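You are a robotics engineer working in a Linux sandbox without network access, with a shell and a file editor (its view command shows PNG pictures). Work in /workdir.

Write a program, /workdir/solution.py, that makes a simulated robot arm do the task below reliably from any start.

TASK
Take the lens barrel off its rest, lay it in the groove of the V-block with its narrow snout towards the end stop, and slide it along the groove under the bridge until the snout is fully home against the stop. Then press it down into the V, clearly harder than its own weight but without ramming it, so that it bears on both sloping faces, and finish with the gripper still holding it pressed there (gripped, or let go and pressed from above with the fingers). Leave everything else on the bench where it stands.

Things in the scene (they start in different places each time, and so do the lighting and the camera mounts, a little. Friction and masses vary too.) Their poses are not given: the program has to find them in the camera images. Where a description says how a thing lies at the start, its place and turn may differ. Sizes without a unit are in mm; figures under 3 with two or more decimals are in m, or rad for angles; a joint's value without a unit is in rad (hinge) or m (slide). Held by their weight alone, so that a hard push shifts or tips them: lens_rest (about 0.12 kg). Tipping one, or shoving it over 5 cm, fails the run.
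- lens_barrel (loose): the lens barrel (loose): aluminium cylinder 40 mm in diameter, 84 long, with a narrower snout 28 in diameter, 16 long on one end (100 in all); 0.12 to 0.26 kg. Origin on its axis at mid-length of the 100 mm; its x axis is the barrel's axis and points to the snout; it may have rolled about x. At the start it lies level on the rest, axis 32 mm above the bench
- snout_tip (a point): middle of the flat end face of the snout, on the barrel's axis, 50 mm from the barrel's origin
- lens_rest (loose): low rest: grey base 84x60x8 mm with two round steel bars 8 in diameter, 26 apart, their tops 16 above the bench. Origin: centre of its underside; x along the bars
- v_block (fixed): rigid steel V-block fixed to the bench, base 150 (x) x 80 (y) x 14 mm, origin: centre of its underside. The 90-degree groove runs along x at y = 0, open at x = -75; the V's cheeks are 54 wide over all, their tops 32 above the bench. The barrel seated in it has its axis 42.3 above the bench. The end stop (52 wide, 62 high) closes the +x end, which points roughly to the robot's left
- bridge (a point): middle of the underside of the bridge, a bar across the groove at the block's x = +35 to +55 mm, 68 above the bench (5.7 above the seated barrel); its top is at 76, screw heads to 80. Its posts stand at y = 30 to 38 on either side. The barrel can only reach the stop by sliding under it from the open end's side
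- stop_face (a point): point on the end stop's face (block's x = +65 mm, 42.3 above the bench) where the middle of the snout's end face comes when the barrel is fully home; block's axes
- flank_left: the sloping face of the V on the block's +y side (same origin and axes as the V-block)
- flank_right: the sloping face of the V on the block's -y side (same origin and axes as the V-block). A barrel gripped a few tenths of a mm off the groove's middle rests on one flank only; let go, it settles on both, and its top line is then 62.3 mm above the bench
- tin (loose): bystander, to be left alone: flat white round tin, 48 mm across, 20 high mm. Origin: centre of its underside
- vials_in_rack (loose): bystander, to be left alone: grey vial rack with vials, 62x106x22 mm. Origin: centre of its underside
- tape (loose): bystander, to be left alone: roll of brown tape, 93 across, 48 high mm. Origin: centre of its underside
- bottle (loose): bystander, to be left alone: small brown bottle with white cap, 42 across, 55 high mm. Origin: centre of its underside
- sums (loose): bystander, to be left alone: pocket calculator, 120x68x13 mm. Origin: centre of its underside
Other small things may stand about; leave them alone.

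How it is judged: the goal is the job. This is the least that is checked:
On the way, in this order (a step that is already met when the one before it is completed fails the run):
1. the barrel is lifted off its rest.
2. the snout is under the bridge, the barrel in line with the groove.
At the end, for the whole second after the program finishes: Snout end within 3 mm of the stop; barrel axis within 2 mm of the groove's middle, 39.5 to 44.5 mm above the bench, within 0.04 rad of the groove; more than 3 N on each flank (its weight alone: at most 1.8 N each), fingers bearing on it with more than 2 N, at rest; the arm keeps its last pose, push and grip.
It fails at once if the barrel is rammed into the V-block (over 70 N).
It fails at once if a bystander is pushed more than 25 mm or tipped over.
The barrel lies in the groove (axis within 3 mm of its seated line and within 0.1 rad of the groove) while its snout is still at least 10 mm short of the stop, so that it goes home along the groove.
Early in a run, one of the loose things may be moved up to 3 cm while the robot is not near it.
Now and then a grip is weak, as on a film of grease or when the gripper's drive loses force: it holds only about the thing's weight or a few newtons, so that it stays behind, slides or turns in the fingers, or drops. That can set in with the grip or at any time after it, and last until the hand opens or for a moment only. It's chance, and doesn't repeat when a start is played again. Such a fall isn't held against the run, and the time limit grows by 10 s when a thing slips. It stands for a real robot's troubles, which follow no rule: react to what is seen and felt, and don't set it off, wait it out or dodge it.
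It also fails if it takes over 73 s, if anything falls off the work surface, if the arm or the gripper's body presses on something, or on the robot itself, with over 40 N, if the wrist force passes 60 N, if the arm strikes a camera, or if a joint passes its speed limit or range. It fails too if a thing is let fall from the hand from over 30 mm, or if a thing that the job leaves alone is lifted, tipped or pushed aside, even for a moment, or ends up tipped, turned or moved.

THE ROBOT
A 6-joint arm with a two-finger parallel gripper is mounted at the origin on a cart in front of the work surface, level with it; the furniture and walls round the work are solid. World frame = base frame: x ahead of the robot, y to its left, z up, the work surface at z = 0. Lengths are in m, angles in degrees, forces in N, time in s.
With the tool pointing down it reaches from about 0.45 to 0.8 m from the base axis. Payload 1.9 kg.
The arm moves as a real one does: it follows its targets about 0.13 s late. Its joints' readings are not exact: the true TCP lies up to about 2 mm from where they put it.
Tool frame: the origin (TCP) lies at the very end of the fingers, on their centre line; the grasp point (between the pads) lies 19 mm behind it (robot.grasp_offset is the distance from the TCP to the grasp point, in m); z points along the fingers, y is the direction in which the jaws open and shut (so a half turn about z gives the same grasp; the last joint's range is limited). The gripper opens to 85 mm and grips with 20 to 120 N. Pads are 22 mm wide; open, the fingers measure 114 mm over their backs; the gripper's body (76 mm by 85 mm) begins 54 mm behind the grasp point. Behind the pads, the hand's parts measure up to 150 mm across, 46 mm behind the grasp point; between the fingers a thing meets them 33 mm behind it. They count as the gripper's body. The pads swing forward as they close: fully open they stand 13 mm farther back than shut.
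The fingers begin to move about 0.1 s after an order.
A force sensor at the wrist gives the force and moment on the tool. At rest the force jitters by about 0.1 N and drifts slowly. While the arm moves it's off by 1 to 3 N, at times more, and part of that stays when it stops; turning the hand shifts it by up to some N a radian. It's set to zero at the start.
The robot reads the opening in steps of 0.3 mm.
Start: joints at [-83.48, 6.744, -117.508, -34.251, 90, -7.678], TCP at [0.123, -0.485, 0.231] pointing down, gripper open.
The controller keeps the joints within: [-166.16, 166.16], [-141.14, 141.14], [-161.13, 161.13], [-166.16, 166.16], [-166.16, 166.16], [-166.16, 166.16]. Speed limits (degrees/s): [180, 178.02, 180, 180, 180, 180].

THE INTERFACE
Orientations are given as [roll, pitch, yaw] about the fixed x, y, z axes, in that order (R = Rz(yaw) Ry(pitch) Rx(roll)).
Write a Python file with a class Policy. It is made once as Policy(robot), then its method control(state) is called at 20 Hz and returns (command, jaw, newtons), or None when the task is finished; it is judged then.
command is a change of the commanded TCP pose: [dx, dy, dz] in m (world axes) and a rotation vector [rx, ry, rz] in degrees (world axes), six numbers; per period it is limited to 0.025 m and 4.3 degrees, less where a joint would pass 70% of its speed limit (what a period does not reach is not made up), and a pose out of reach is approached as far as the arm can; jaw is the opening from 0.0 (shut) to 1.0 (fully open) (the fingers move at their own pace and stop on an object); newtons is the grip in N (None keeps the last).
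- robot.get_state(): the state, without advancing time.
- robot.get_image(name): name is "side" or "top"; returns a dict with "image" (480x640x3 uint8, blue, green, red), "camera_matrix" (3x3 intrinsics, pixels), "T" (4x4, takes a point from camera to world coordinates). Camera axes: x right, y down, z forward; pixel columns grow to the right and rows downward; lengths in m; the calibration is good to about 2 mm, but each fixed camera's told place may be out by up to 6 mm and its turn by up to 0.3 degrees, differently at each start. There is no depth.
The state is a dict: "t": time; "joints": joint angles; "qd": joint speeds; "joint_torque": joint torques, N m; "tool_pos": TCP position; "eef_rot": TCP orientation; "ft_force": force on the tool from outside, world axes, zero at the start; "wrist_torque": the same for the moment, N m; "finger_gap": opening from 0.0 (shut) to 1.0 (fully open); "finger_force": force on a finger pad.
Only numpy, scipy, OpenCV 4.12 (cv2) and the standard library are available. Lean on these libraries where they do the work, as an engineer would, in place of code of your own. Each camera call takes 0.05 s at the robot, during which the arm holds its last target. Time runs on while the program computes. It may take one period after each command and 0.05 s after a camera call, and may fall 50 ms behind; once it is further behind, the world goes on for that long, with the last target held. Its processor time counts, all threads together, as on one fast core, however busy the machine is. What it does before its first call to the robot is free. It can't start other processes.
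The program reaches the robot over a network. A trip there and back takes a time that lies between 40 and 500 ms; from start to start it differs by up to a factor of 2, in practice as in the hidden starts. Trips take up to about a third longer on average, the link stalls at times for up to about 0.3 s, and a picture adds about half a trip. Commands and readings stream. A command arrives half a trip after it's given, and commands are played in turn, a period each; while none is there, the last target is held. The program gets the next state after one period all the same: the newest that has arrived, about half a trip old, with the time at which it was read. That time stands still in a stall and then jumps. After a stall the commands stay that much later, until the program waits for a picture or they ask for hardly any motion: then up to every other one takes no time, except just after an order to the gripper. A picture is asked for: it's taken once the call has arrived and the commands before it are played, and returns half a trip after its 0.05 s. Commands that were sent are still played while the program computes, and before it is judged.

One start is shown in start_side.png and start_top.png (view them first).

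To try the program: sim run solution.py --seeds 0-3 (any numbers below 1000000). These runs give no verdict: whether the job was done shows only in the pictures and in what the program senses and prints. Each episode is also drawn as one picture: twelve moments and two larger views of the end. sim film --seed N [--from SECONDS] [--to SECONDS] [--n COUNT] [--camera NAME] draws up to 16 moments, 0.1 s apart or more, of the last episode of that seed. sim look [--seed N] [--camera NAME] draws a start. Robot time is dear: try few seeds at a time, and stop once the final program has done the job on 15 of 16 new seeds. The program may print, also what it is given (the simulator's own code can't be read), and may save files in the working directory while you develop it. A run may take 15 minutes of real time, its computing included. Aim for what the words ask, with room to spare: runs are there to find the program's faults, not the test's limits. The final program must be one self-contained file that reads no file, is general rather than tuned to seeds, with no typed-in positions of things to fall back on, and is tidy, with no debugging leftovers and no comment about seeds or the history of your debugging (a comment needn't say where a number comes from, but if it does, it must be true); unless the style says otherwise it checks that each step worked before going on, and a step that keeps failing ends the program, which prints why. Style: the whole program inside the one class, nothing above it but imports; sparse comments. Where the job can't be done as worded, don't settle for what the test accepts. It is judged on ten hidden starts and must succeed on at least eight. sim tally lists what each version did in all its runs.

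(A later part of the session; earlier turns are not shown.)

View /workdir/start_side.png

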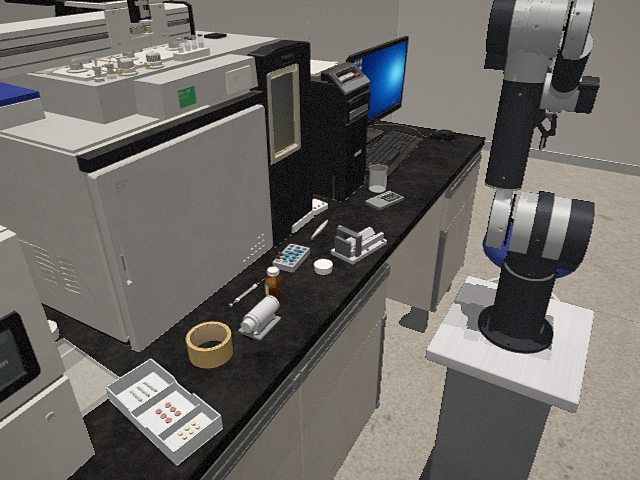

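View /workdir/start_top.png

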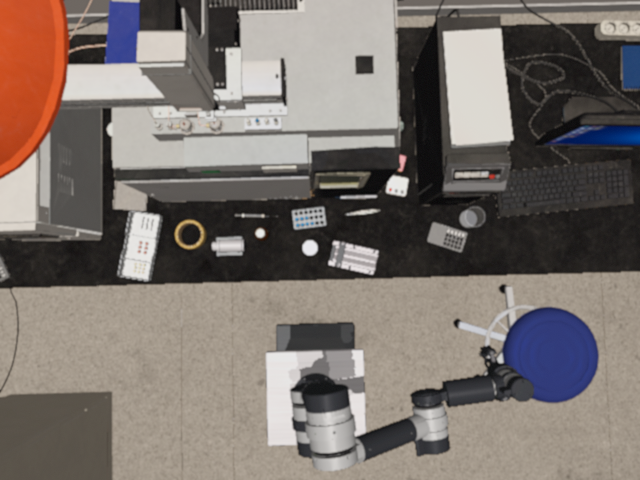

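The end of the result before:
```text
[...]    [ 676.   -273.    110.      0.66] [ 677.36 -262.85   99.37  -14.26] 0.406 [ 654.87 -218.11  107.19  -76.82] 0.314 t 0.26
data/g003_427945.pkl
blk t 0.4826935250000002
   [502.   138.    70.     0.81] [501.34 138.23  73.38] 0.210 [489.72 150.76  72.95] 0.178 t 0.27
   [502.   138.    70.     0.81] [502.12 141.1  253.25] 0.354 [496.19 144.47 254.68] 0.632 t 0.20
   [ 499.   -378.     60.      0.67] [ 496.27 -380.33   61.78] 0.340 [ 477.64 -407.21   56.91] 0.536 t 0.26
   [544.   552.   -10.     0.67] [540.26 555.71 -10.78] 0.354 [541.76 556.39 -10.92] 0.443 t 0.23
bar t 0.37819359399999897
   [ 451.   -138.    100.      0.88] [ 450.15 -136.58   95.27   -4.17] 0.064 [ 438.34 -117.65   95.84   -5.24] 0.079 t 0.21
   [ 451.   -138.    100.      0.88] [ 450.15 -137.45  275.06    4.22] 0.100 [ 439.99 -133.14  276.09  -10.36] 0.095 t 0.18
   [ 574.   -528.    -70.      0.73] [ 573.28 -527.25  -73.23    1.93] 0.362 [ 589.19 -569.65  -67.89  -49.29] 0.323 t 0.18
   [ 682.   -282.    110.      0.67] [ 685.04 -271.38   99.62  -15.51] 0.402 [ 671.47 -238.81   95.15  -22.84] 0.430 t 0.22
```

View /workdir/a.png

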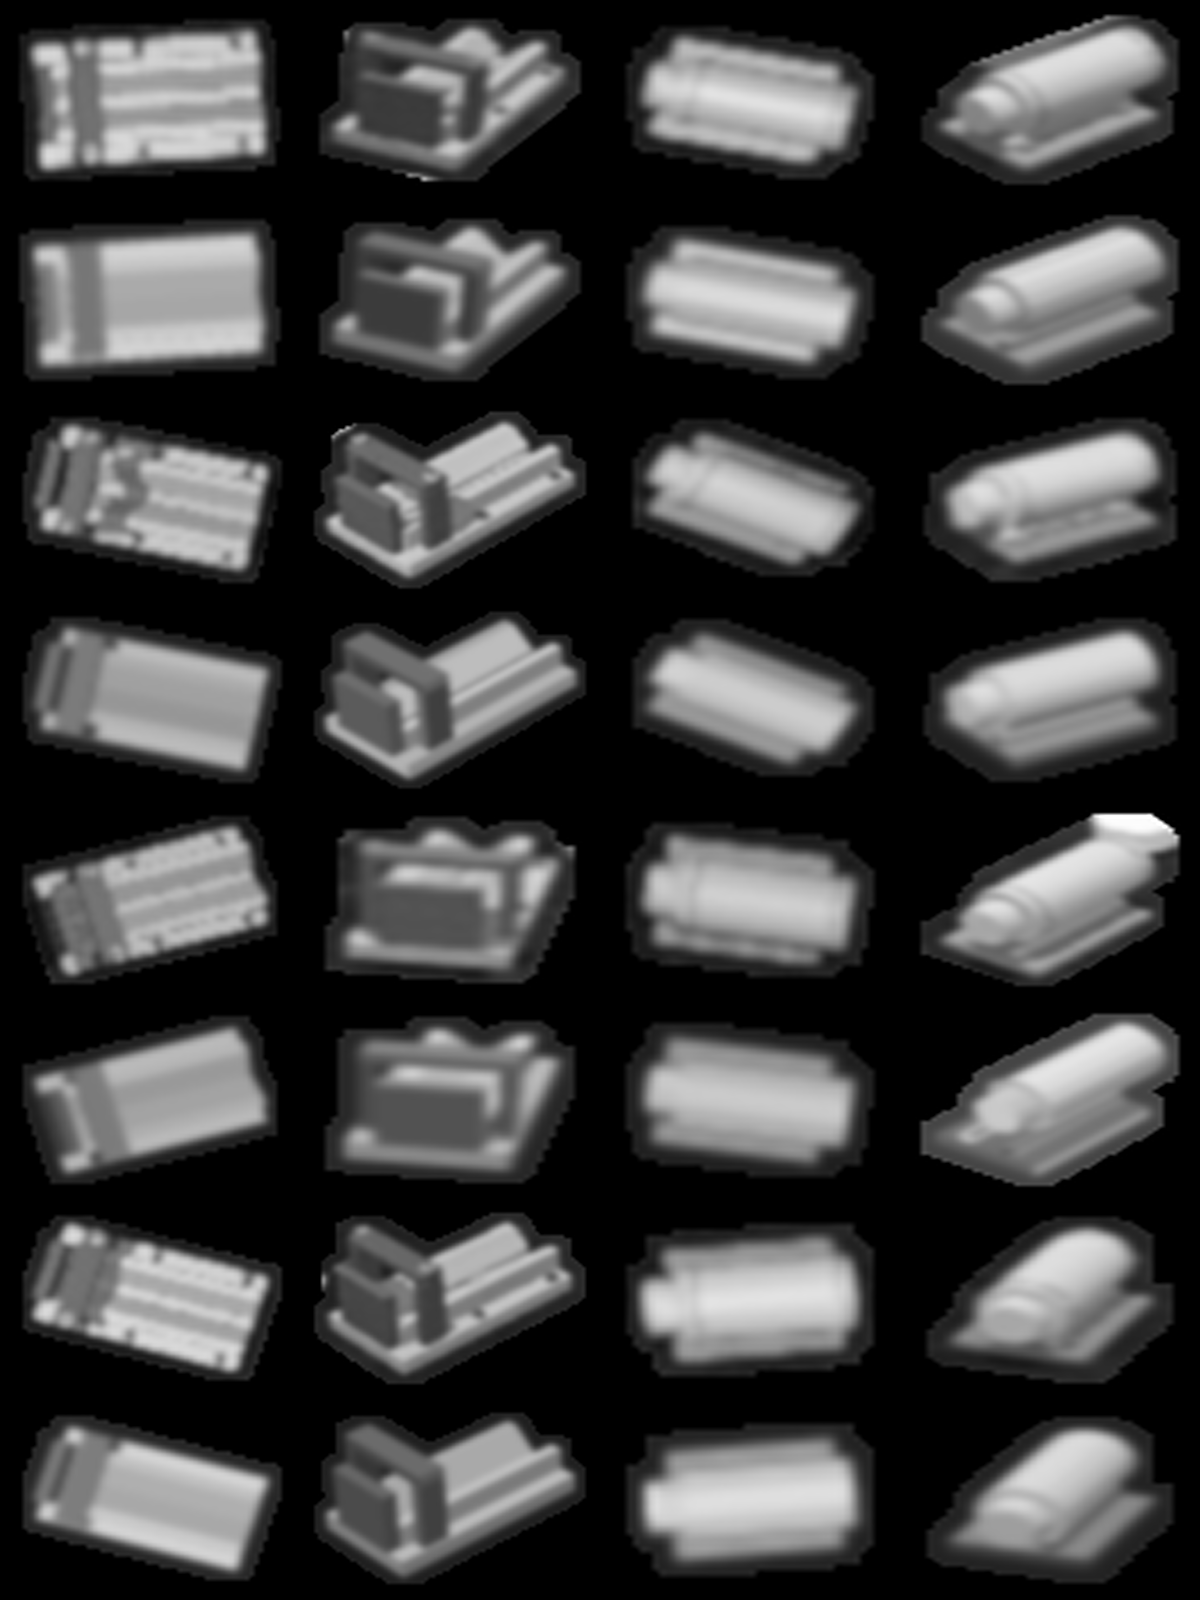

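```bash
cd /workdir; cp vis.py e1.py; cat >> e1.py <<'E'

    def __init__(self, robot):
        self.robot=robot; cv2.setNumThreads(1); self.make_models(); self.jaw=0.0; self.g=self.job(); self.log=[]; self.tag=0
    def control(self, st):
        self.st=st; self.pos=1000*st['tool_pos']; self.f=st['ft_force']
        c=next(self.g,None)
        self.log.append(np.r_[st['t'],self.tag,self.cmd,self.pos,st['eef_rot'],self.f,st['wrist_torque'],st['finger_gap']*85,st['finger_force']])
        if c is None:
            np.save('/workdir/log.npy',np.array(self.log)); return None
        return c,self.jaw,60
    def step(self,p):
        d=p-self.cmd; self.cmd=p.copy(); return np.r_[d[:3]/1000,0,0,d[3]]
    def wait(self,n):
        for _ in range(n): yield np.zeros(6)
    def go(self,p,T,polar=False):
        a=self.cmd.copy(); p=np.array(p,float); n=int(T*20)
        if polar:
            a[:2]=np.hypot(*a[:2]),np.arctan2(a[1],a[0]); p[:2]=np.hypot(*p[:2]),np.arctan2(p[1],p[0])
        for i in range(1,n+1):
            q=a+(p-a)*(1-np.cos(np.pi*i/n))/2
            if polar: q[:2]=q[0]*np.cos(q[1]),q[0]*np.sin(q[1])
            yield self.step(q)
    def touch(self,d,L):
        self.tag+=1
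        yield from self.wait(15)
        f0=self.f.copy(); d=np.r_[d,0]
        for i in range(int(L/.2)):
            if np.linalg.norm(self.f-f0)>4: break
            yield self.step(self.cmd+d*.2)
        yield from self.wait(15)
        print('touch',self.pos,self.f-f0)
        yield from self.go(self.cmd-d*8,.5)
    def job(self):
        import pickle
        self.cmd=np.r_[self.pos,self.st['eef_rot'][2]]
        top=self.view(self.robot.get_image('top'),1.0)
        blk=lambda p:self.placed(self.block_model,np.array([p[0],p[1],0,p[2]]))
        c=self.candidates(*self.plan(top,16),[(-75,75,40,1),(35,55,38,.5),(65,75,26,.5)],1)[0]
        p,e=self.fit([top],blk,c[:3]); print(p,e)
        R=self.turn(p[2]); W=lambda x,y,z:np.r_[R@[x,y,z]+[p[0],p[1],0],p[2]-180]
        yield from self.go(W(45,0,150),2,True)
        yield from self.go(W(45,0,84),1)
        yield from self.touch([0,0,-1],20)
        yield from self.go(W(5,0,90),.8)
        yield from self.go(W(5,0,64),.8)
        yield from self.touch(R[:,0],35)
        yield from self.go(W(5,-65,64),1)
        yield from self.go(W(45,-65,64),1)
        yield from self.touch(R[:,1],35)
        yield from self.go(self.cmd+[0,0,40,0],1)
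        yield from self.go(W(45,65,100),1)
        yield from self.go(W(45,65,64),1)
        yield from self.touch(-R[:,1],35)
        yield from self.go(self.cmd+[0,0,60,0],1)
        yield from self.wait(10)
        for n in ('top','side'): cv2.imwrite('/workdir/e_%s.png'%n,cv2.resize(self.robot.get_image(n)['image'],None,fx=2,fy=2,interpolation=cv2.INTER_CUBIC))
        print(self.st)
E
sim run e1.py --seeds 0; python3 -c "
import numpy as np
np.set_printoptions(precision=2,suppress=True,linewidth=200,threshold=100000)
L=np.load('log.npy')
print(L[:80:3,:15])
for t in (1,2,3):
  M=L[L[:,1]==t];f=np.linalg.norm(M[:,12:15]-M[14,12:15],axis=1);i=np.argmax(f[15:]>4)+15;print(t);print(M[12:i-8:5,:15]);print(M[i-8:i+16])
"
```

```text
seed 0: ran (52.88 s, 0.44 s of it while the program computed)
  peaks (forces smoothed over 0.04 s; joint_speed as a share of its limit): {'wrist_N': 1.1, 'joint_speed': 0.44}
  printed:
    [501.33793844 138.22978083  73.38038109] 0.21007569758107866
    touch [458.36582347  82.53532341  75.43697725] [ 0.11619605 -0.45980566  0.33417245]
    touch [456.91719215  77.71683696  75.42215932] [-0.06122645  0.1132302  -0.13190094]
    touch [487.11523176  73.93119279  75.43260104] [ 0.15322257 -0.02837695 -0.17000473]
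    touch [429.58895184  91.09479958  75.42404997] [-0.02582904 -0.08453724 -0.03599546]
    {'t': 50.9833, 'joints': array([   3.5815194 ,   11.85827039, -139.36583173,  -61.16037231,
             89.9995296 ,  110.21487668]), 'qd': array([ 0.0092827 , -0.01407006,  0.17753111,  0.22782596,  0.0064953 ,
           -0.04683988]), 'joint_torque': array([  5.67435814, -26.23084035,  15.57915164,  -1.8291594 ,
            -0.10493745,   0.64615807]), 'tool_pos': array([0.42154867, 0.09333401, 0.13490338]), 'eef_rot': array([ 1.79940358e+02, -2.24627391e-02, -1.06633345e+02]), 'ft_force': array([ 0.7915856 , -0.2551571 , -0.11016169]), 'wrist_torque': array([-0.01515488, -0.03396326,  0.00146005]), 'finger_force': 0.0, 'finger_gap': 0.0}
seed 0 drawn, picture: /workdir/pics/film_5_0.png
1 run
[[   0.      0.    123.88 -484.22  230.66  -75.85  122.62 -484.47  230.79 -179.99    0.07  -75.8     0.      0.      0.  ]
 [   0.78    0.    142.54 -480.15  228.81  -76.56  122.62 -484.47  230.78 -179.99    0.07  -75.8    -0.11    0.1    -0.01]
 [   0.93    0.    182.09 -468.99  224.83  -78.07  123.7  -484.2   230.78 -179.99    0.07  -75.96   -0.95   -0.3    -0.55]
 [   1.09    0.    238.91 -446.52  218.96  -80.31  141.54 -480.32  230.05  180.     -0.01  -76.82   -1.22   -0.18    0.09]
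 [   1.23    0.    306.85 -408.13  211.5   -83.16  176.61 -471.11  226.99 -180.     -0.07  -78.19   -0.91   -0.03   -0.22]
 [   1.38    0.    377.62 -350.88  202.88  -86.45  230.96 -451.08  221.93 -179.98   -0.13  -80.34    0.18    0.91    0.13]
 [   1.53    0.    441.97 -275.32  193.56  -90.    292.59 -418.42  215.44 -179.95   -0.14  -82.9    -0.69    0.27   -0.66]
 [   1.68    0.    491.98 -186.26  184.07  -93.62  350.33 -374.8   208.5  -179.93   -0.12  -86.03    0.15   -0.73   -0.37]
 [   1.83    0.    523.19  -91.92  174.94  -97.11  400.82 -320.05  201.43 -179.91   -0.1   -89.48    0.71   -0.16   -0.07]
 [   1.99    0.    535.87   -1.87  166.65 -100.27  441.87 -252.76  194.06 -179.89   -0.08  -93.26    1.2    -0.      0.11]
 [   2.13    0.    534.52   75.3   159.68 -102.93  466.34 -186.54  186.75 -179.95   -0.02  -96.55    0.57   -0.18    0.78]
 [   2.28    0.    526.1   133.49  154.4  -104.94  479.13 -112.83  177.91  179.81    0.04  -99.76    2.18    0.93    0.29]
 [   2.43    0.    517.64  169.3   151.12 -106.19  480.26  -39.47  171.33  179.81    0.   -102.48    1.59    0.6    -1.18]
 [   2.58    0.    514.21  181.35  150.   -106.62  472.99   21.77  165.77  179.79   -0.03 -104.52    0.55    0.63    0.02]
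 [   2.73    0.    514.21  181.35  146.4  -106.62  464.23   61.96  162.05  179.78   -0.06 -105.84    1.18    1.18   -1.24]
 [   2.88    0.    514.21  181.35  136.4  -106.62  459.65   78.68  160.53  179.8    -0.06 -106.39    0.81    0.12   -0.34]
 [   3.03    0.    514.21  181.35  122.16 -106.62  459.68   81.6   160.38 -179.74    0.09 -106.62    1.1    -0.49    0.68]
 [   3.18    0.    514.21  181.35  106.8  -106.62  459.33   81.8   151.09 -179.78    0.08 -106.69    0.69   -0.61   -0.06]
 [   3.33    0.    514.21  181.35   93.67 -106.62  459.02   81.82  137.06 -179.88    0.04 -106.69    1.01   -0.54   -0.24]
 [   3.48    0.    514.21  181.35   85.62 -106.62  458.88   81.81  121.79 -179.93    0.02 -106.7     0.77    0.27   -0.2 ]
 [   3.63    1.    514.21  181.35   84.   -106.62  458.59   81.81  107.98 -180.      0.   -106.7     0.43   -0.5    -0.99]
 [   3.77    1.    514.21  181.35   84.   -106.62  458.35   81.8    99.05  179.95   -0.02 -106.7     0.85   -0.61   -0.06]
 [   3.93    1.    514.21  181.35   84.   -106.62  458.37   82.19   95.84  179.98   -0.01 -106.66    0.54   -0.16   -0.34]
 [   4.08    1.    514.21  181.35   84.   -106.62  458.67   82.46   96.03 -179.93    0.02 -106.63    0.66   -0.16    0.06]
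 [   4.23    1.    514.21  181.35   84.   -106.62  458.55   82.52   95.81 -179.95    0.02 -106.62    0.84   -0.2     0.04]
 [   4.38    1.    514.21  181.35   83.8  -106.62  458.44   82.54   95.58 -179.98    0.01 -106.62    0.71   -0.22   -0.18]
 [   4.53    1.    514.21  181.35   83.2  -106.62  458.41   82.53   95.5  -179.99    0.   -106.62    0.76   -0.14   -0.24]]
1
[]
[[   3.98    1.    514.21  181.35   84.   -106.62  458.51   82.3    95.88 -179.98    0.01 -106.64    0.6    -0.21    0.14   -0.01   -0.01    0.      0.      0.  ]
 [   4.03    1.    514.21  181.35   84.   -106.62  458.63   82.4    95.99 -179.95    0.02 -106.63    0.55   -0.04    0.19   -0.     -0.02    0.01    0.      0.  ]
 [   4.08    1.    514.21  181.35   84.   -106.62  458.67   82.46   96.03 -179.93    0.02 -106.63    0.66   -0.16    0.06   -0.     -0.02    0.01    0.      0.  ]
 [   4.14    1.    514.21  181.35   84.   -106.62  458.64   82.5    95.99 -179.94    0.02 -106.62    0.62   -0.26   -0.02   -0.     -0.03    0.01    0.      0.  ]
 [   4.17    1.    514.21  181.35   84.   -106.62  458.62   82.52   95.94 -179.94    0.02 -106.62    0.68   -0.11    0.06   -0.     -0.02    0.      0.      0.  ]
 [   4.23    1.    514.21  181.35   84.   -106.62  458.55   82.52   95.81 -179.95    0.02 -106.62    0.84   -0.2     0.04   -0.     -0.03    0.01    0.      0.  ]
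 [   4.28    1.    514.21  181.35   84.   -106.62  458.5    82.53   95.72 -179.96    0.01 -106.62    0.86   -0.15   -0.11    0.01   -0.03    0.01    0.      0.  ]
 [   4.34    1.    514.21  181.35   84.   -106.62  458.46   82.54   95.63 -179.98    0.01 -106.62    0.76   -0.18   -0.16   -0.01   -0.02   -0.      0.      0.  ]
 [   4.38    1.    514.21  181.35   83.8  -106.62  458.44   82.54   95.58 -179.98    0.01 -106.62    0.71   -0.22   -0.18    0.01   -0.02    0.      0.      0.  ]
 [   4.43    1.    514.21  181.35   83.6  -106.62  458.42   82.53   95.54 -179.99    0.   -106.62    0.71   -0.09   -0.17    0.     -0.02   -0.      0.      0.  ]
 [   4.48    1.    514.21  181.35   83.4  -106.62  458.41   82.53   95.52 -179.99    0.   -106.62    0.76   -0.13   -0.16   -0.     -0.02    0.      0.      0.  ]
 [   4.53    1.    514.21  181.35   83.2  -106.62  458.41   82.53   95.5  -179.99    0.   -106.62    0.76   -0.14   -0.24   -0.01   -0.01    0.      0.      0.  ]
 [   4.58    1.    514.21  181.35   83.   -106.62  458.4    82.53   95.47 -179.99    0.   -106.62    0.84   -0.18   -0.11   -0.01   -0.01   -0.      0.      0.  ]
 [   4.63    1.    514.21  181.35   82.8  -106.62  458.41   82.54   95.44 -179.99    0.   -106.62    0.81   -0.13   -0.06   -0.01   -0.02    0.      0.      0.  ]
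 [   4.68    1.    514.21  181.35   82.6  -106.62  458.42   82.53   95.34 -179.99    0.   -106.62    0.6    -0.39    0.1    -0.01   -0.03   -0.01    0.      0.  ]
 [   4.73    1.    514.21  181.35   82.4  -106.62  458.41   82.54   95.16 -179.99    0.   -106.62    0.83   -0.32    0.04   -0.01   -0.03   -0.      0.      0.  ]
 [   4.78    1.    514.21  181.35   82.2  -106.62  458.39   82.53   94.95 -179.99    0.   -106.62    0.68   -0.33   -0.2    -0.01   -0.03   -0.01    0.      0.  ]
 [   4.83    1.    514.21  181.35   82.   -106.62  458.37   82.53   94.72 -180.      0.   -106.62    0.74   -0.3    -0.12   -0.01   -0.02   -0.      0.      0.  ]
 [   4.88    1.    514.21  181.35   81.8  -106.62  458.35   82.53   94.5   180.     -0.   -106.62    0.76   -0.34   -0.03   -0.     -0.03    0.      0.      0.  ]
 [   4.93    1.    514.21  181.35   81.6  -106.62  458.35   82.54   94.3   180.     -0.   -106.62    0.88   -0.05   -0.11   -0.01   -0.05    0.01    0.      0.  ]
 [   4.97    1.    514.21  181.35   81.4  -106.62  458.35   82.54   94.13  180.     -0.   -106.62    0.7    -0.34   -0.27   -0.01   -0.02    0.01    0.      0.  ]
 [   5.03    1.    514.21  181.35   81.2  -106.62  458.35   82.54   93.9   180.     -0.   -106.62    0.74   -0.31   -0.15   -0.     -0.01    0.01    0.      0.  ]
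 [   5.08    1.    514.21  181.35   81.   -106.62  458.35   82.53   93.7   180.     -0.   -106.62    0.78   -0.32   -0.12   -0.01   -0.03    0.      0.      0.  ]
 [   5.13    1.    514.21  181.35   80.8  -106.62  458.36   82.54   93.51  180.     -0.   -106.62    0.54   -0.41   -0.17   -0.     -0.03   -0.      0.      0.  ]]
2
[]
[[  12.58    2.    502.77  143.02   64.   -106.62  446.84   44.28   75.49  179.98   -0.   -106.61    1.1    -0.12    0.03   -0.01   -0.04    0.01    0.      0.  ]
 [  12.63    2.    502.77  143.02   64.   -106.62  446.96   44.27   75.6  -179.99    0.   -106.61    0.87   -0.12    0.25   -0.01   -0.02   -0.      0.      0.  ]
 [  12.68    2.    502.77  143.02   64.   -106.62  447.01   44.27   75.64 -179.98    0.01 -106.61    0.96   -0.24    0.02   -0.01   -0.03    0.      0.      0.  ]
 [  12.72    2.    502.77  143.02   64.   -106.62  447.04   44.26   75.67 -179.97    0.01 -106.61    0.95   -0.12    0.12   -0.     -0.03   -0.      0.      0.  ]
 [  12.78    2.    502.77  143.02   64.   -106.62  447.06   44.27   75.69 -179.97    0.01 -106.61    0.96   -0.14    0.14   -0.     -0.04   -0.      0.      0.  ]
 [  12.84    2.    502.77  143.02   64.   -106.62  447.07   44.26   75.7  -179.96    0.01 -106.61    1.04   -0.17    0.14    0.01   -0.04   -0.01    0.      0.  ]
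 [  12.88    2.    502.77  143.02   64.   -106.62  447.07   44.26   75.7  -179.96    0.01 -106.61    1.04   -0.14    0.14   -0.     -0.05   -0.      0.      0.  ]
 [  12.93    2.    502.77  143.02   64.   -106.62  447.07   44.27   75.71 -179.96    0.01 -106.61    0.95   -0.05    0.07   -0.     -0.04   -0.01    0.      0.  ]
 [  12.98    2.    502.83  143.21   64.   -106.62  447.08   44.16   75.68 -179.97    0.01 -106.62    1.03   -0.29    0.21   -0.     -0.03   -0.01    0.      0.  ]
 [  13.04    2.    502.88  143.4    64.   -106.62  447.03   44.06   75.54 -179.98    0.   -106.64    1.1    -0.28    0.23   -0.02   -0.04    0.01    0.      0.  ]
 [  13.07    2.    502.94  143.6    64.   -106.62  447.01   44.03   75.48 -179.99    0.   -106.64    1.19   -0.2     0.03   -0.01   -0.05   -0.      0.      0.  ]
 [  13.13    2.    503.    143.79   64.   -106.62  446.99   44.     75.43 -180.      0.   -106.64    0.99   -0.18    0.26   -0.02   -0.04    0.01    0.      0.  ]
 [  13.18    2.    503.05  143.98   64.   -106.62  446.98   43.99   75.42 -180.      0.   -106.65    1.02   -0.16    0.14   -0.02   -0.04    0.      0.      0.  ]
 [  13.23    2.    503.11  144.17   64.   -106.62  446.98   44.     75.41 -180.      0.   -106.64    1.08   -0.17    0.11   -0.02   -0.04    0.01    0.      0.  ]
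 [  13.28    2.    503.17  144.36   64.   -106.62  446.97   44.     75.39  180.      0.   -106.64    0.99   -0.33    0.12   -0.02   -0.04    0.      0.      0.  ]
 [  13.33    2.    503.23  144.55   64.   -106.62  446.96   43.99   75.37  180.     -0.   -106.64    0.92   -0.23    0.08   -0.02   -0.03   -0.      0.      0.  ]
 [  13.38    2.    503.28  144.75   64.   -106.62  446.96   43.99   75.36  180.     -0.   -106.64    0.98   -0.22    0.08   -0.     -0.03    0.      0.      0.  ]
 [  13.43    2.    503.34  144.94   64.   -106.62  446.94   44.     75.32  179.99   -0.   -106.64    0.77   -0.14    0.23   -0.01   -0.02   -0.      0.      0.  ]
 [  13.48    2.    503.4   145.13   64.   -106.62  446.94   44.     75.3   179.99   -0.   -106.64    0.76   -0.1     0.13    0.01   -0.04   -0.      0.      0.  ]
 [  13.53    2.    503.45  145.32   64.   -106.62  446.92   44.     75.27  179.98   -0.   -106.65    0.85   -0.21    0.23   -0.     -0.03    0.      0.      0.  ]
 [  13.59    2.    503.51  145.51   64.   -106.62  446.9    44.     75.22  179.98   -0.01 -106.7     0.93   -0.24    0.07   -0.01   -0.03    0.01    0.      0.  ]
 [  13.63    2.    503.57  145.7    64.   -106.62  446.89   44.     75.2   179.98   -0.01 -106.75    0.83   -0.33    0.1    -0.02   -0.03   -0.      0.      0.  ]
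 [  13.68    2.    503.63  145.9    64.   -106.62  446.87   44.09   75.17  179.97   -0.01 -106.77    0.98   -0.33    0.14   -0.02   -0.04    0.      0.      0.  ]
 [  13.73    2.    503.68  146.09   64.   -106.62  446.82   44.41   75.13  179.97   -0.01 -106.77    1.     -0.32    0.12   -0.02   -0.04   -0.01    0.      0.  ]]
3
[]
[[  25.33    3.    576.49  162.76   64.   -106.62  520.18   62.47   75.42 -180.      0.   -106.59    0.53   -0.12    0.      0.02   -0.04    0.01    0.      0.  ]
 [  25.38    3.    576.49  162.76   64.   -106.62  520.4    63.24   75.42 -180.      0.   -106.59    0.8    -0.14   -0.04   -0.01   -0.04   -0.      0.      0.  ]
 [  25.43    3.    576.49  162.76   64.   -106.62  520.52   63.63   75.42 -180.      0.   -106.59    0.96   -0.14    0.16    0.01   -0.03   -0.      0.      0.  ]
 [  25.48    3.    576.49  162.76   64.   -106.62  520.56   63.79   75.41  180.      0.   -106.6     0.92   -0.21    0.17   -0.01   -0.04    0.      0.      0.  ]
 [  25.53    3.    576.49  162.76   64.   -106.62  520.57   63.83   75.41  180.     -0.   -106.61    0.8    -0.3     0.26   -0.02   -0.02   -0.      0.      0.  ]
 [  25.58    3.    576.49  162.76   64.   -106.62  520.58   63.83   75.41  180.      0.   -106.62    1.     -0.32    0.06   -0.01   -0.02    0.01    0.      0.  ]
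 [  25.63    3.    576.49  162.76   64.   -106.62  520.59   63.83   75.41  180.     -0.   -106.62    0.87   -0.41    0.21    0.     -0.03   -0.01    0.      0.  ]
 [  25.68    3.    576.49  162.76   64.   -106.62  520.61   63.83   75.42  180.      0.   -106.63    0.83   -0.28    0.11   -0.01   -0.04   -0.      0.      0.  ]
 [  25.74    3.    576.3   162.82   64.   -106.62  520.62   63.83   75.44  180.      0.   -106.63    0.96   -0.27    0.3    -0.     -0.03    0.01    0.      0.  ]
 [  25.78    3.    576.11  162.87   64.   -106.62  520.63   63.83   75.44 -180.      0.   -106.63    0.94   -0.23    0.29   -0.02   -0.03    0.      0.      0.  ]
 [  25.83    3.    575.92  162.93   64.   -106.62  520.64   63.84   75.45 -180.      0.   -106.63    0.91   -0.42    0.31   -0.01   -0.03    0.01    0.      0.  ]
 [  25.88    3.    575.73  162.99   64.   -106.62  520.65   63.83   75.45 -180.      0.   -106.63    0.88   -0.31    0.23   -0.01   -0.02   -0.      0.      0.  ]
 [  25.93    3.    575.54  163.04   64.   -106.62  520.65   63.83   75.46 -180.      0.   -106.63    0.86   -0.41    0.35   -0.01   -0.03   -0.      0.      0.  ]
 [  25.98    3.    575.34  163.1    64.   -106.62  520.65   63.83   75.45 -180.      0.   -106.63    0.84   -0.3     0.34   -0.02   -0.03   -0.      0.      0.  ]
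 [  26.03    3.    575.15  163.16   64.   -106.62  520.65   63.84   75.45 -180.      0.   -106.64    0.89   -0.37    0.37   -0.01   -0.05   -0.      0.      0.  ]
 [  26.08    3.    574.96  163.22   64.   -106.62  520.65   63.83   75.46 -180.      0.   -106.64    0.79   -0.31    0.3    -0.01   -0.03   -0.      0.      0.  ]
 [  26.13    3.    574.77  163.27   64.   -106.62  520.65   63.83   75.45 -180.      0.   -106.65    0.78   -0.38    0.18   -0.01   -0.04    0.      0.      0.  ]
 [  26.18    3.    574.58  163.33   64.   -106.62  520.64   63.95   75.45 -180.      0.   -106.64    0.8    -0.41    0.23   -0.01   -0.02    0.      0.      0.  ]
 [  26.23    3.    574.39  163.39   64.   -106.62  520.62   64.11   75.46 -180.      0.   -106.63    0.77   -0.46    0.15   -0.02   -0.03   -0.01    0.      0.  ]
 [  26.29    3.    574.19  163.45   64.   -106.62  520.57   64.25   75.44 -180.      0.   -106.62    0.89   -0.33    0.09   -0.02   -0.03   -0.      0.      0.  ]
 [  26.32    3.    574.    163.5    64.   -106.62  520.44   64.29   75.35  179.99   -0.   -106.62    0.83   -0.52    0.09   -0.01   -0.04    0.01    0.      0.  ]
 [  26.38    3.    573.81  163.56   64.   -106.62  519.66   64.4    74.84  179.9    -0.03 -106.62    0.65   -0.87    0.02   -0.01   -0.02   -0.      0.      0.  ]
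 [  26.43    3.    573.62  163.62   64.   -106.62  518.94   64.46   74.36  179.82   -0.05 -106.62    0.76   -0.78    0.06   -0.02   -0.02   -0.01    0.      0.  ]
 [  26.48    3.    573.43  163.67   64.   -106.62  518.43   64.52   74.07  179.78   -0.06 -106.61    0.77   -0.42    0.15   -0.01   -0.03    0.01    0.      0.  ]]
```

```bash
cd /workdir; sed -i 's/W(45,0,150),2,True/W(45,0,150),3.4,True/' e1.py; sim run e1.py --seeds 0; cat > plot.py <<'E'
import numpy as np,cv2,sys
def plot(t,panels,fn='a.png',W=1700,H=260):
    out=[]
    for name,Y,lim in panels:
        im=np.full((H,W,3),255,'u1');Y=Y.reshape(len(t),-1);lo,hi=lim or (Y.min()-.1,Y.max()+.1)
        X=lambda x:50+(x-t[0])/(t[-1]-t[0])*(W-60);F=lambda y:H-15-(np.clip(y,lo,hi)-lo)/(hi-lo)*(H-30)
        for s in range(int(t[0])+1,int(t[-1])+1):
            cv2.line(im,(int(X(s)),0),(int(X(s)),H),(225,)*3);cv2.putText(im,str(s),(int(X(s))-6,H-3),0,.35,(0,0,0))
        for y in np.linspace(lo,hi,9):
            cv2.line(im,(50,int(F(y))),(W,int(F(y))),(225,)*3);cv2.putText(im,'%.2f'%y,(0,int(F(y))+4),0,.35,(0,0,0))
        for y,c in zip(Y.T,[(0,0,255),(0,160,0),(255,0,0),(0,0,0)]):cv2.polylines(im,[np.c_[X(t),F(y)].astype('i4')],False,c,1,cv2.LINE_AA)
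        cv2.putText(im,name,(60,12),0,.45,(0,0,0));out.append(im)
    cv2.imwrite(fn,np.vstack(out))
if __name__=='__main__':
    L=np.load(sys.argv[1])
    if len(sys.argv)>2: L=L[(L[:,0]>float(sys.argv[2]))&(L[:,0]<float(sys.argv[3]))]
    plot(L[:,0],[('cmd-pos',L[:,2:5]-L[:,6:9],(-8,8)),('force',L[:,12:15],None),('torque',L[:,15:18],None),('z cmd,pos',L[:,[4,8]],(10,130)),('gap, finger force',L[:,18:20],None)])
E
python3 plot.py log.npy; python3 -c "
import numpy as np
np.set_printoptions(precision=2,suppress=True,linewidth=200,threshold=100000)
L=np.load('log.npy')
for t in (1,2,3):
  M=L[L[:,1]==t];f=np.linalg.norm(M[:,12:15]-M[14,12:15],axis=1);i=np.argmax(f[15:]>4)+15;print(t);print(M[i-6:i+16][:,[0,2,3,4,6,7,8,9,10,12,13,14]])
"
```

View /workdir/a.png

View /workdir/e_side.png

View /workdir/e_top.png

```text
seed 0: ran (37.95 s, 0.46 s of it while the program computed)
  peaks (forces smoothed over 0.04 s; joint_speed as a share of its limit): {'wrist_N': 27.24, 'joint_speed': 0.32}
  printed:
    [501.33793844 138.22978083  73.38038109] 0.21007569758107866
    touch [514.42057544 181.20046266  76.31304311] [-16.60726089  -5.49908239  20.88433812]
    touch [508.12906524 160.29517019  64.4126783 ] [-11.45301238  -9.99887751  11.39839632]
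    touch [559.10913739 167.44897682  65.07827199] [ 19.20309577   0.7773101  -12.26512297]
    touch [460.78474104 197.1761797   64.12095367] [-14.96963086   0.21529125  10.25027412]
    {'t': 36.0417, 'joints': array([  15.90042331,   21.1096097 , -127.96612267,  -59.01448015,
             90.01249671,  122.53211741]), 'qd': array([ 0.01681423,  0.01423818,  0.1951706 ,  0.17580673, -0.11430706,
            0.04944767]), 'joint_torque': array([  5.64960555, -31.43912473,  16.03525376,  -1.82846401,
            -0.20515943,   0.60938895]), 'tool_pos': array([0.45410872, 0.19888889, 0.12398671]), 'eef_rot': array([ 1.79941638e+02, -2.24038971e-02, -1.06631689e+02]), 'ft_force': array([ 0.62439557, -0.30777963,  0.31244041]), 'wrist_torque': array([-0.0211812 , -0.01936653, -0.00225187]), 'finger_force': 0.0, 'finger_gap': 0.0}
seed 0 drawn, picture: /workdir/pics/film_6_0.png
1 run
1
[[   7.86  514.21  181.35   75.6   514.21  181.17   77.39 -180.     -0.      1.14   -0.19    0.17]
 [   7.91  514.21  181.35   75.4   514.21  181.17   77.19 -180.      0.      1.05   -0.03    0.15]
 [   7.95  514.21  181.35   75.2   514.2   181.17   77.01  180.     -0.      1.     -0.13    0.05]
 [   8.    514.21  181.35   75.    514.2   181.18   76.81  180.      0.      0.88   -0.21    0.1 ]
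 [   8.04  514.21  181.35   74.8   514.21  181.17   76.65 -180.      0.      0.96   -0.08    0.03]
 [   8.1   514.21  181.35   74.6   514.21  181.17   76.41  180.     -0.      1.13   -0.      0.21]
 [   8.15  514.21  181.35   74.6   514.29  181.18   76.37 -179.98    0.01   -4.75   -1.97    7.16]
 [   8.2   514.21  181.35   74.6   514.3   181.18   76.36 -179.96    0.02   -6.56   -2.7     9.78]
 [   8.24  514.21  181.35   74.6   514.32  181.19   76.35 -179.95    0.03   -8.13   -3.17   11.82]
 [   8.3   514.21  181.35   74.6   514.37  181.18   76.33 -179.93    0.04  -11.61   -4.42   16.02]
 [   8.35  514.21  181.35   74.6   514.4   181.19   76.33 -179.91    0.05  -14.     -5.27   18.85]
 [   8.4   514.21  181.35   74.6   514.41  181.19   76.32 -179.89    0.05  -15.31   -5.72   20.48]
 [   8.45  514.21  181.35   74.6   514.41  181.2    76.32 -179.89    0.06  -15.5    -5.64   20.85]
 [   8.49  514.21  181.35   74.6   514.41  181.2    76.32 -179.88    0.06  -15.58   -5.79   20.78]
 [   8.56  514.21  181.35   74.6   514.41  181.2    76.32 -179.88    0.06  -15.73   -5.75   21.05]
 [   8.58  514.21  181.35   74.6   514.41  181.2    76.32 -179.88    0.06  -15.84   -5.7    20.98]
 [   8.65  514.21  181.35   74.6   514.41  181.2    76.31 -179.88    0.06  -15.82   -5.9    20.96]
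 [   8.7   514.21  181.35   74.6   514.41  181.2    76.31 -179.88    0.06  -15.49   -5.66   20.63]
 [   8.74  514.21  181.35   74.6   514.42  181.2    76.32 -179.88    0.06  -15.74   -5.78   20.92]
 [   8.8   514.21  181.35   74.6   514.42  181.2    76.31 -179.88    0.06  -15.66   -5.75   20.88]
 [   8.85  514.21  181.35   74.6   514.42  181.2    76.32 -179.88    0.06  -15.64   -5.7    20.82]
 [   8.9   514.21  181.35   74.8   514.42  181.2    76.31 -179.88    0.06  -15.76   -5.7    20.81]]
2
[[  16.4   508.15  161.04   64.    507.81  159.54   64.52 -180.      0.      0.4    -0.51    0.09]
 [  16.4   508.2   161.23   64.    507.81  159.54   64.52 -180.      0.      0.4    -0.51    0.09]
 [  16.5   508.26  161.42   64.    507.91  159.92   64.52  180.      0.      0.86   -0.27   -0.04]
 [  16.55  508.32  161.61   64.    507.97  160.11   64.51  180.     -0.      0.77   -0.17   -0.  ]
 [  16.6   508.37  161.8    64.    508.02  160.23   64.52 -180.     -0.      0.34   -1.38    0.38]
 [  16.66  508.43  161.99   64.    508.03  160.26   64.49  180.     -0.01   -0.98   -2.62    1.86]
 [  16.69  508.43  161.99   64.    508.04  160.26   64.48  179.99   -0.01   -1.81   -3.25    2.43]
 [  16.75  508.43  161.99   64.    508.05  160.28   64.47  179.99   -0.02   -3.56   -5.18    4.18]
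 [  16.79  508.43  161.99   64.    508.06  160.29   64.46  179.98   -0.03   -4.83   -6.7     5.32]
 [  16.84  508.43  161.99   64.    508.08  160.28   64.45  179.99   -0.04   -5.76   -6.87    6.43]
 [  16.9   508.43  161.99   64.    508.1   160.28   64.43  179.99   -0.07   -7.49   -8.14    8.23]
 [  16.95  508.43  161.99   64.    508.12  160.29   64.44  179.99   -0.09   -8.91   -9.3     9.44]
 [  17.    508.43  161.99   64.    508.13  160.29   64.43  180.     -0.11   -9.84   -9.88   10.34]
 [  17.05  508.43  161.99   64.    508.13  160.29   64.43  180.     -0.12  -10.24  -10.16   10.8 ]
 [  17.09  508.43  161.99   64.    508.13  160.29   64.42  180.     -0.12  -10.45  -10.19   11.1 ]
 [  17.16  508.43  161.99   64.    508.13  160.29   64.42  180.     -0.12  -10.7   -10.23   11.22]
 [  17.2   508.43  161.99   64.    508.13  160.29   64.42  179.99   -0.12  -10.67  -10.33   11.28]
 [  17.25  508.43  161.99   64.    508.13  160.29   64.42  179.99   -0.12  -10.94  -10.17   11.25]
 [  17.3   508.43  161.99   64.    508.13  160.3    64.42  179.99   -0.12  -10.84  -10.33   11.28]
 [  17.35  508.43  161.99   64.    508.14  160.29   64.42  179.99   -0.13  -10.73  -10.25   11.22]
 [  17.4   508.43  161.99   64.    508.14  160.29   64.42  179.99   -0.12  -10.91  -10.28   11.35]
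 [  17.45  508.38  161.81   64.    508.13  160.3    64.41  179.99   -0.13  -10.83  -10.22   11.36]]
3
[[  25.36  558.48  168.14   64.    560.55  167.28   64.52  180.      0.      0.84   -0.18   -0.05]
 [  25.39  558.29  168.19   64.    560.42  167.31   64.52 -180.      0.      0.94   -0.26   -0.01]
 [  25.45  558.1   168.25   64.    560.2   167.39   64.52  180.      0.      0.99   -0.2     0.01]
 [  25.5   557.9   168.31   64.    560.01  167.43   64.52  180.      0.      0.98   -0.16    0.07]
 [  25.55  557.71  168.36   64.    559.87  167.48   64.56 -179.99    0.      2.22   -0.73   -0.37]
 [  25.61  557.52  168.42   64.    559.78  167.47   64.63 -179.98    0.01    3.8    -0.71   -1.49]
 [  25.66  557.52  168.42   64.    559.69  167.47   64.67 -179.97    0.01    5.12   -0.48   -2.28]
 [  25.7   557.52  168.42   64.    559.62  167.48   64.71 -179.96    0.02    6.24   -0.73   -2.78]
 [  25.75  557.52  168.42   64.    559.54  167.49   64.76 -179.95    0.02    7.91   -0.66   -3.64]
 [  25.8   557.52  168.42   64.    559.47  167.49   64.81 -179.93    0.03    9.34   -0.64   -4.97]
 [  25.85  557.52  168.42   64.    559.39  167.48   64.84 -179.92    0.03   10.98   -0.56   -5.96]
 [  25.9   557.52  168.42   64.    559.34  167.48   64.89 -179.91    0.04   12.54   -0.3    -7.11]
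 [  25.94  557.52  168.42   64.    559.29  167.48   64.92 -179.9     0.04   14.14   -0.33   -8.26]
 [  26.    557.52  168.42   64.    559.22  167.48   64.96 -179.88    0.05   16.17   -0.07   -9.6 ]
 [  26.05  557.52  168.42   64.    559.18  167.47   65.01 -179.87    0.06   17.41   -0.14  -10.26]
 [  26.1   557.52  168.42   64.    559.14  167.46   65.05 -179.86    0.06   19.05    0.14  -11.35]
 [  26.14  557.52  168.42   64.    559.12  167.45   65.07 -179.85    0.07   19.63    0.22  -12.07]
 [  26.2   557.52  168.42   64.    559.11  167.45   65.07 -179.85    0.07   19.85    0.25  -12.29]
 [  26.25  557.52  168.42   64.    559.11  167.45   65.06 -179.85    0.07   20.12    0.37  -12.29]
 [  26.31  557.52  168.42   64.    559.1   167.45   65.07 -179.85    0.07   20.13    0.26  -12.45]
 [  26.33  557.52  168.42   64.    559.1   167.45   65.07 -179.85    0.07   20.14    0.34  -12.36]
 [  26.4   557.71  168.37   64.    559.11  167.45   65.08 -179.84    0.07   20.1     0.36  -12.36]]
```

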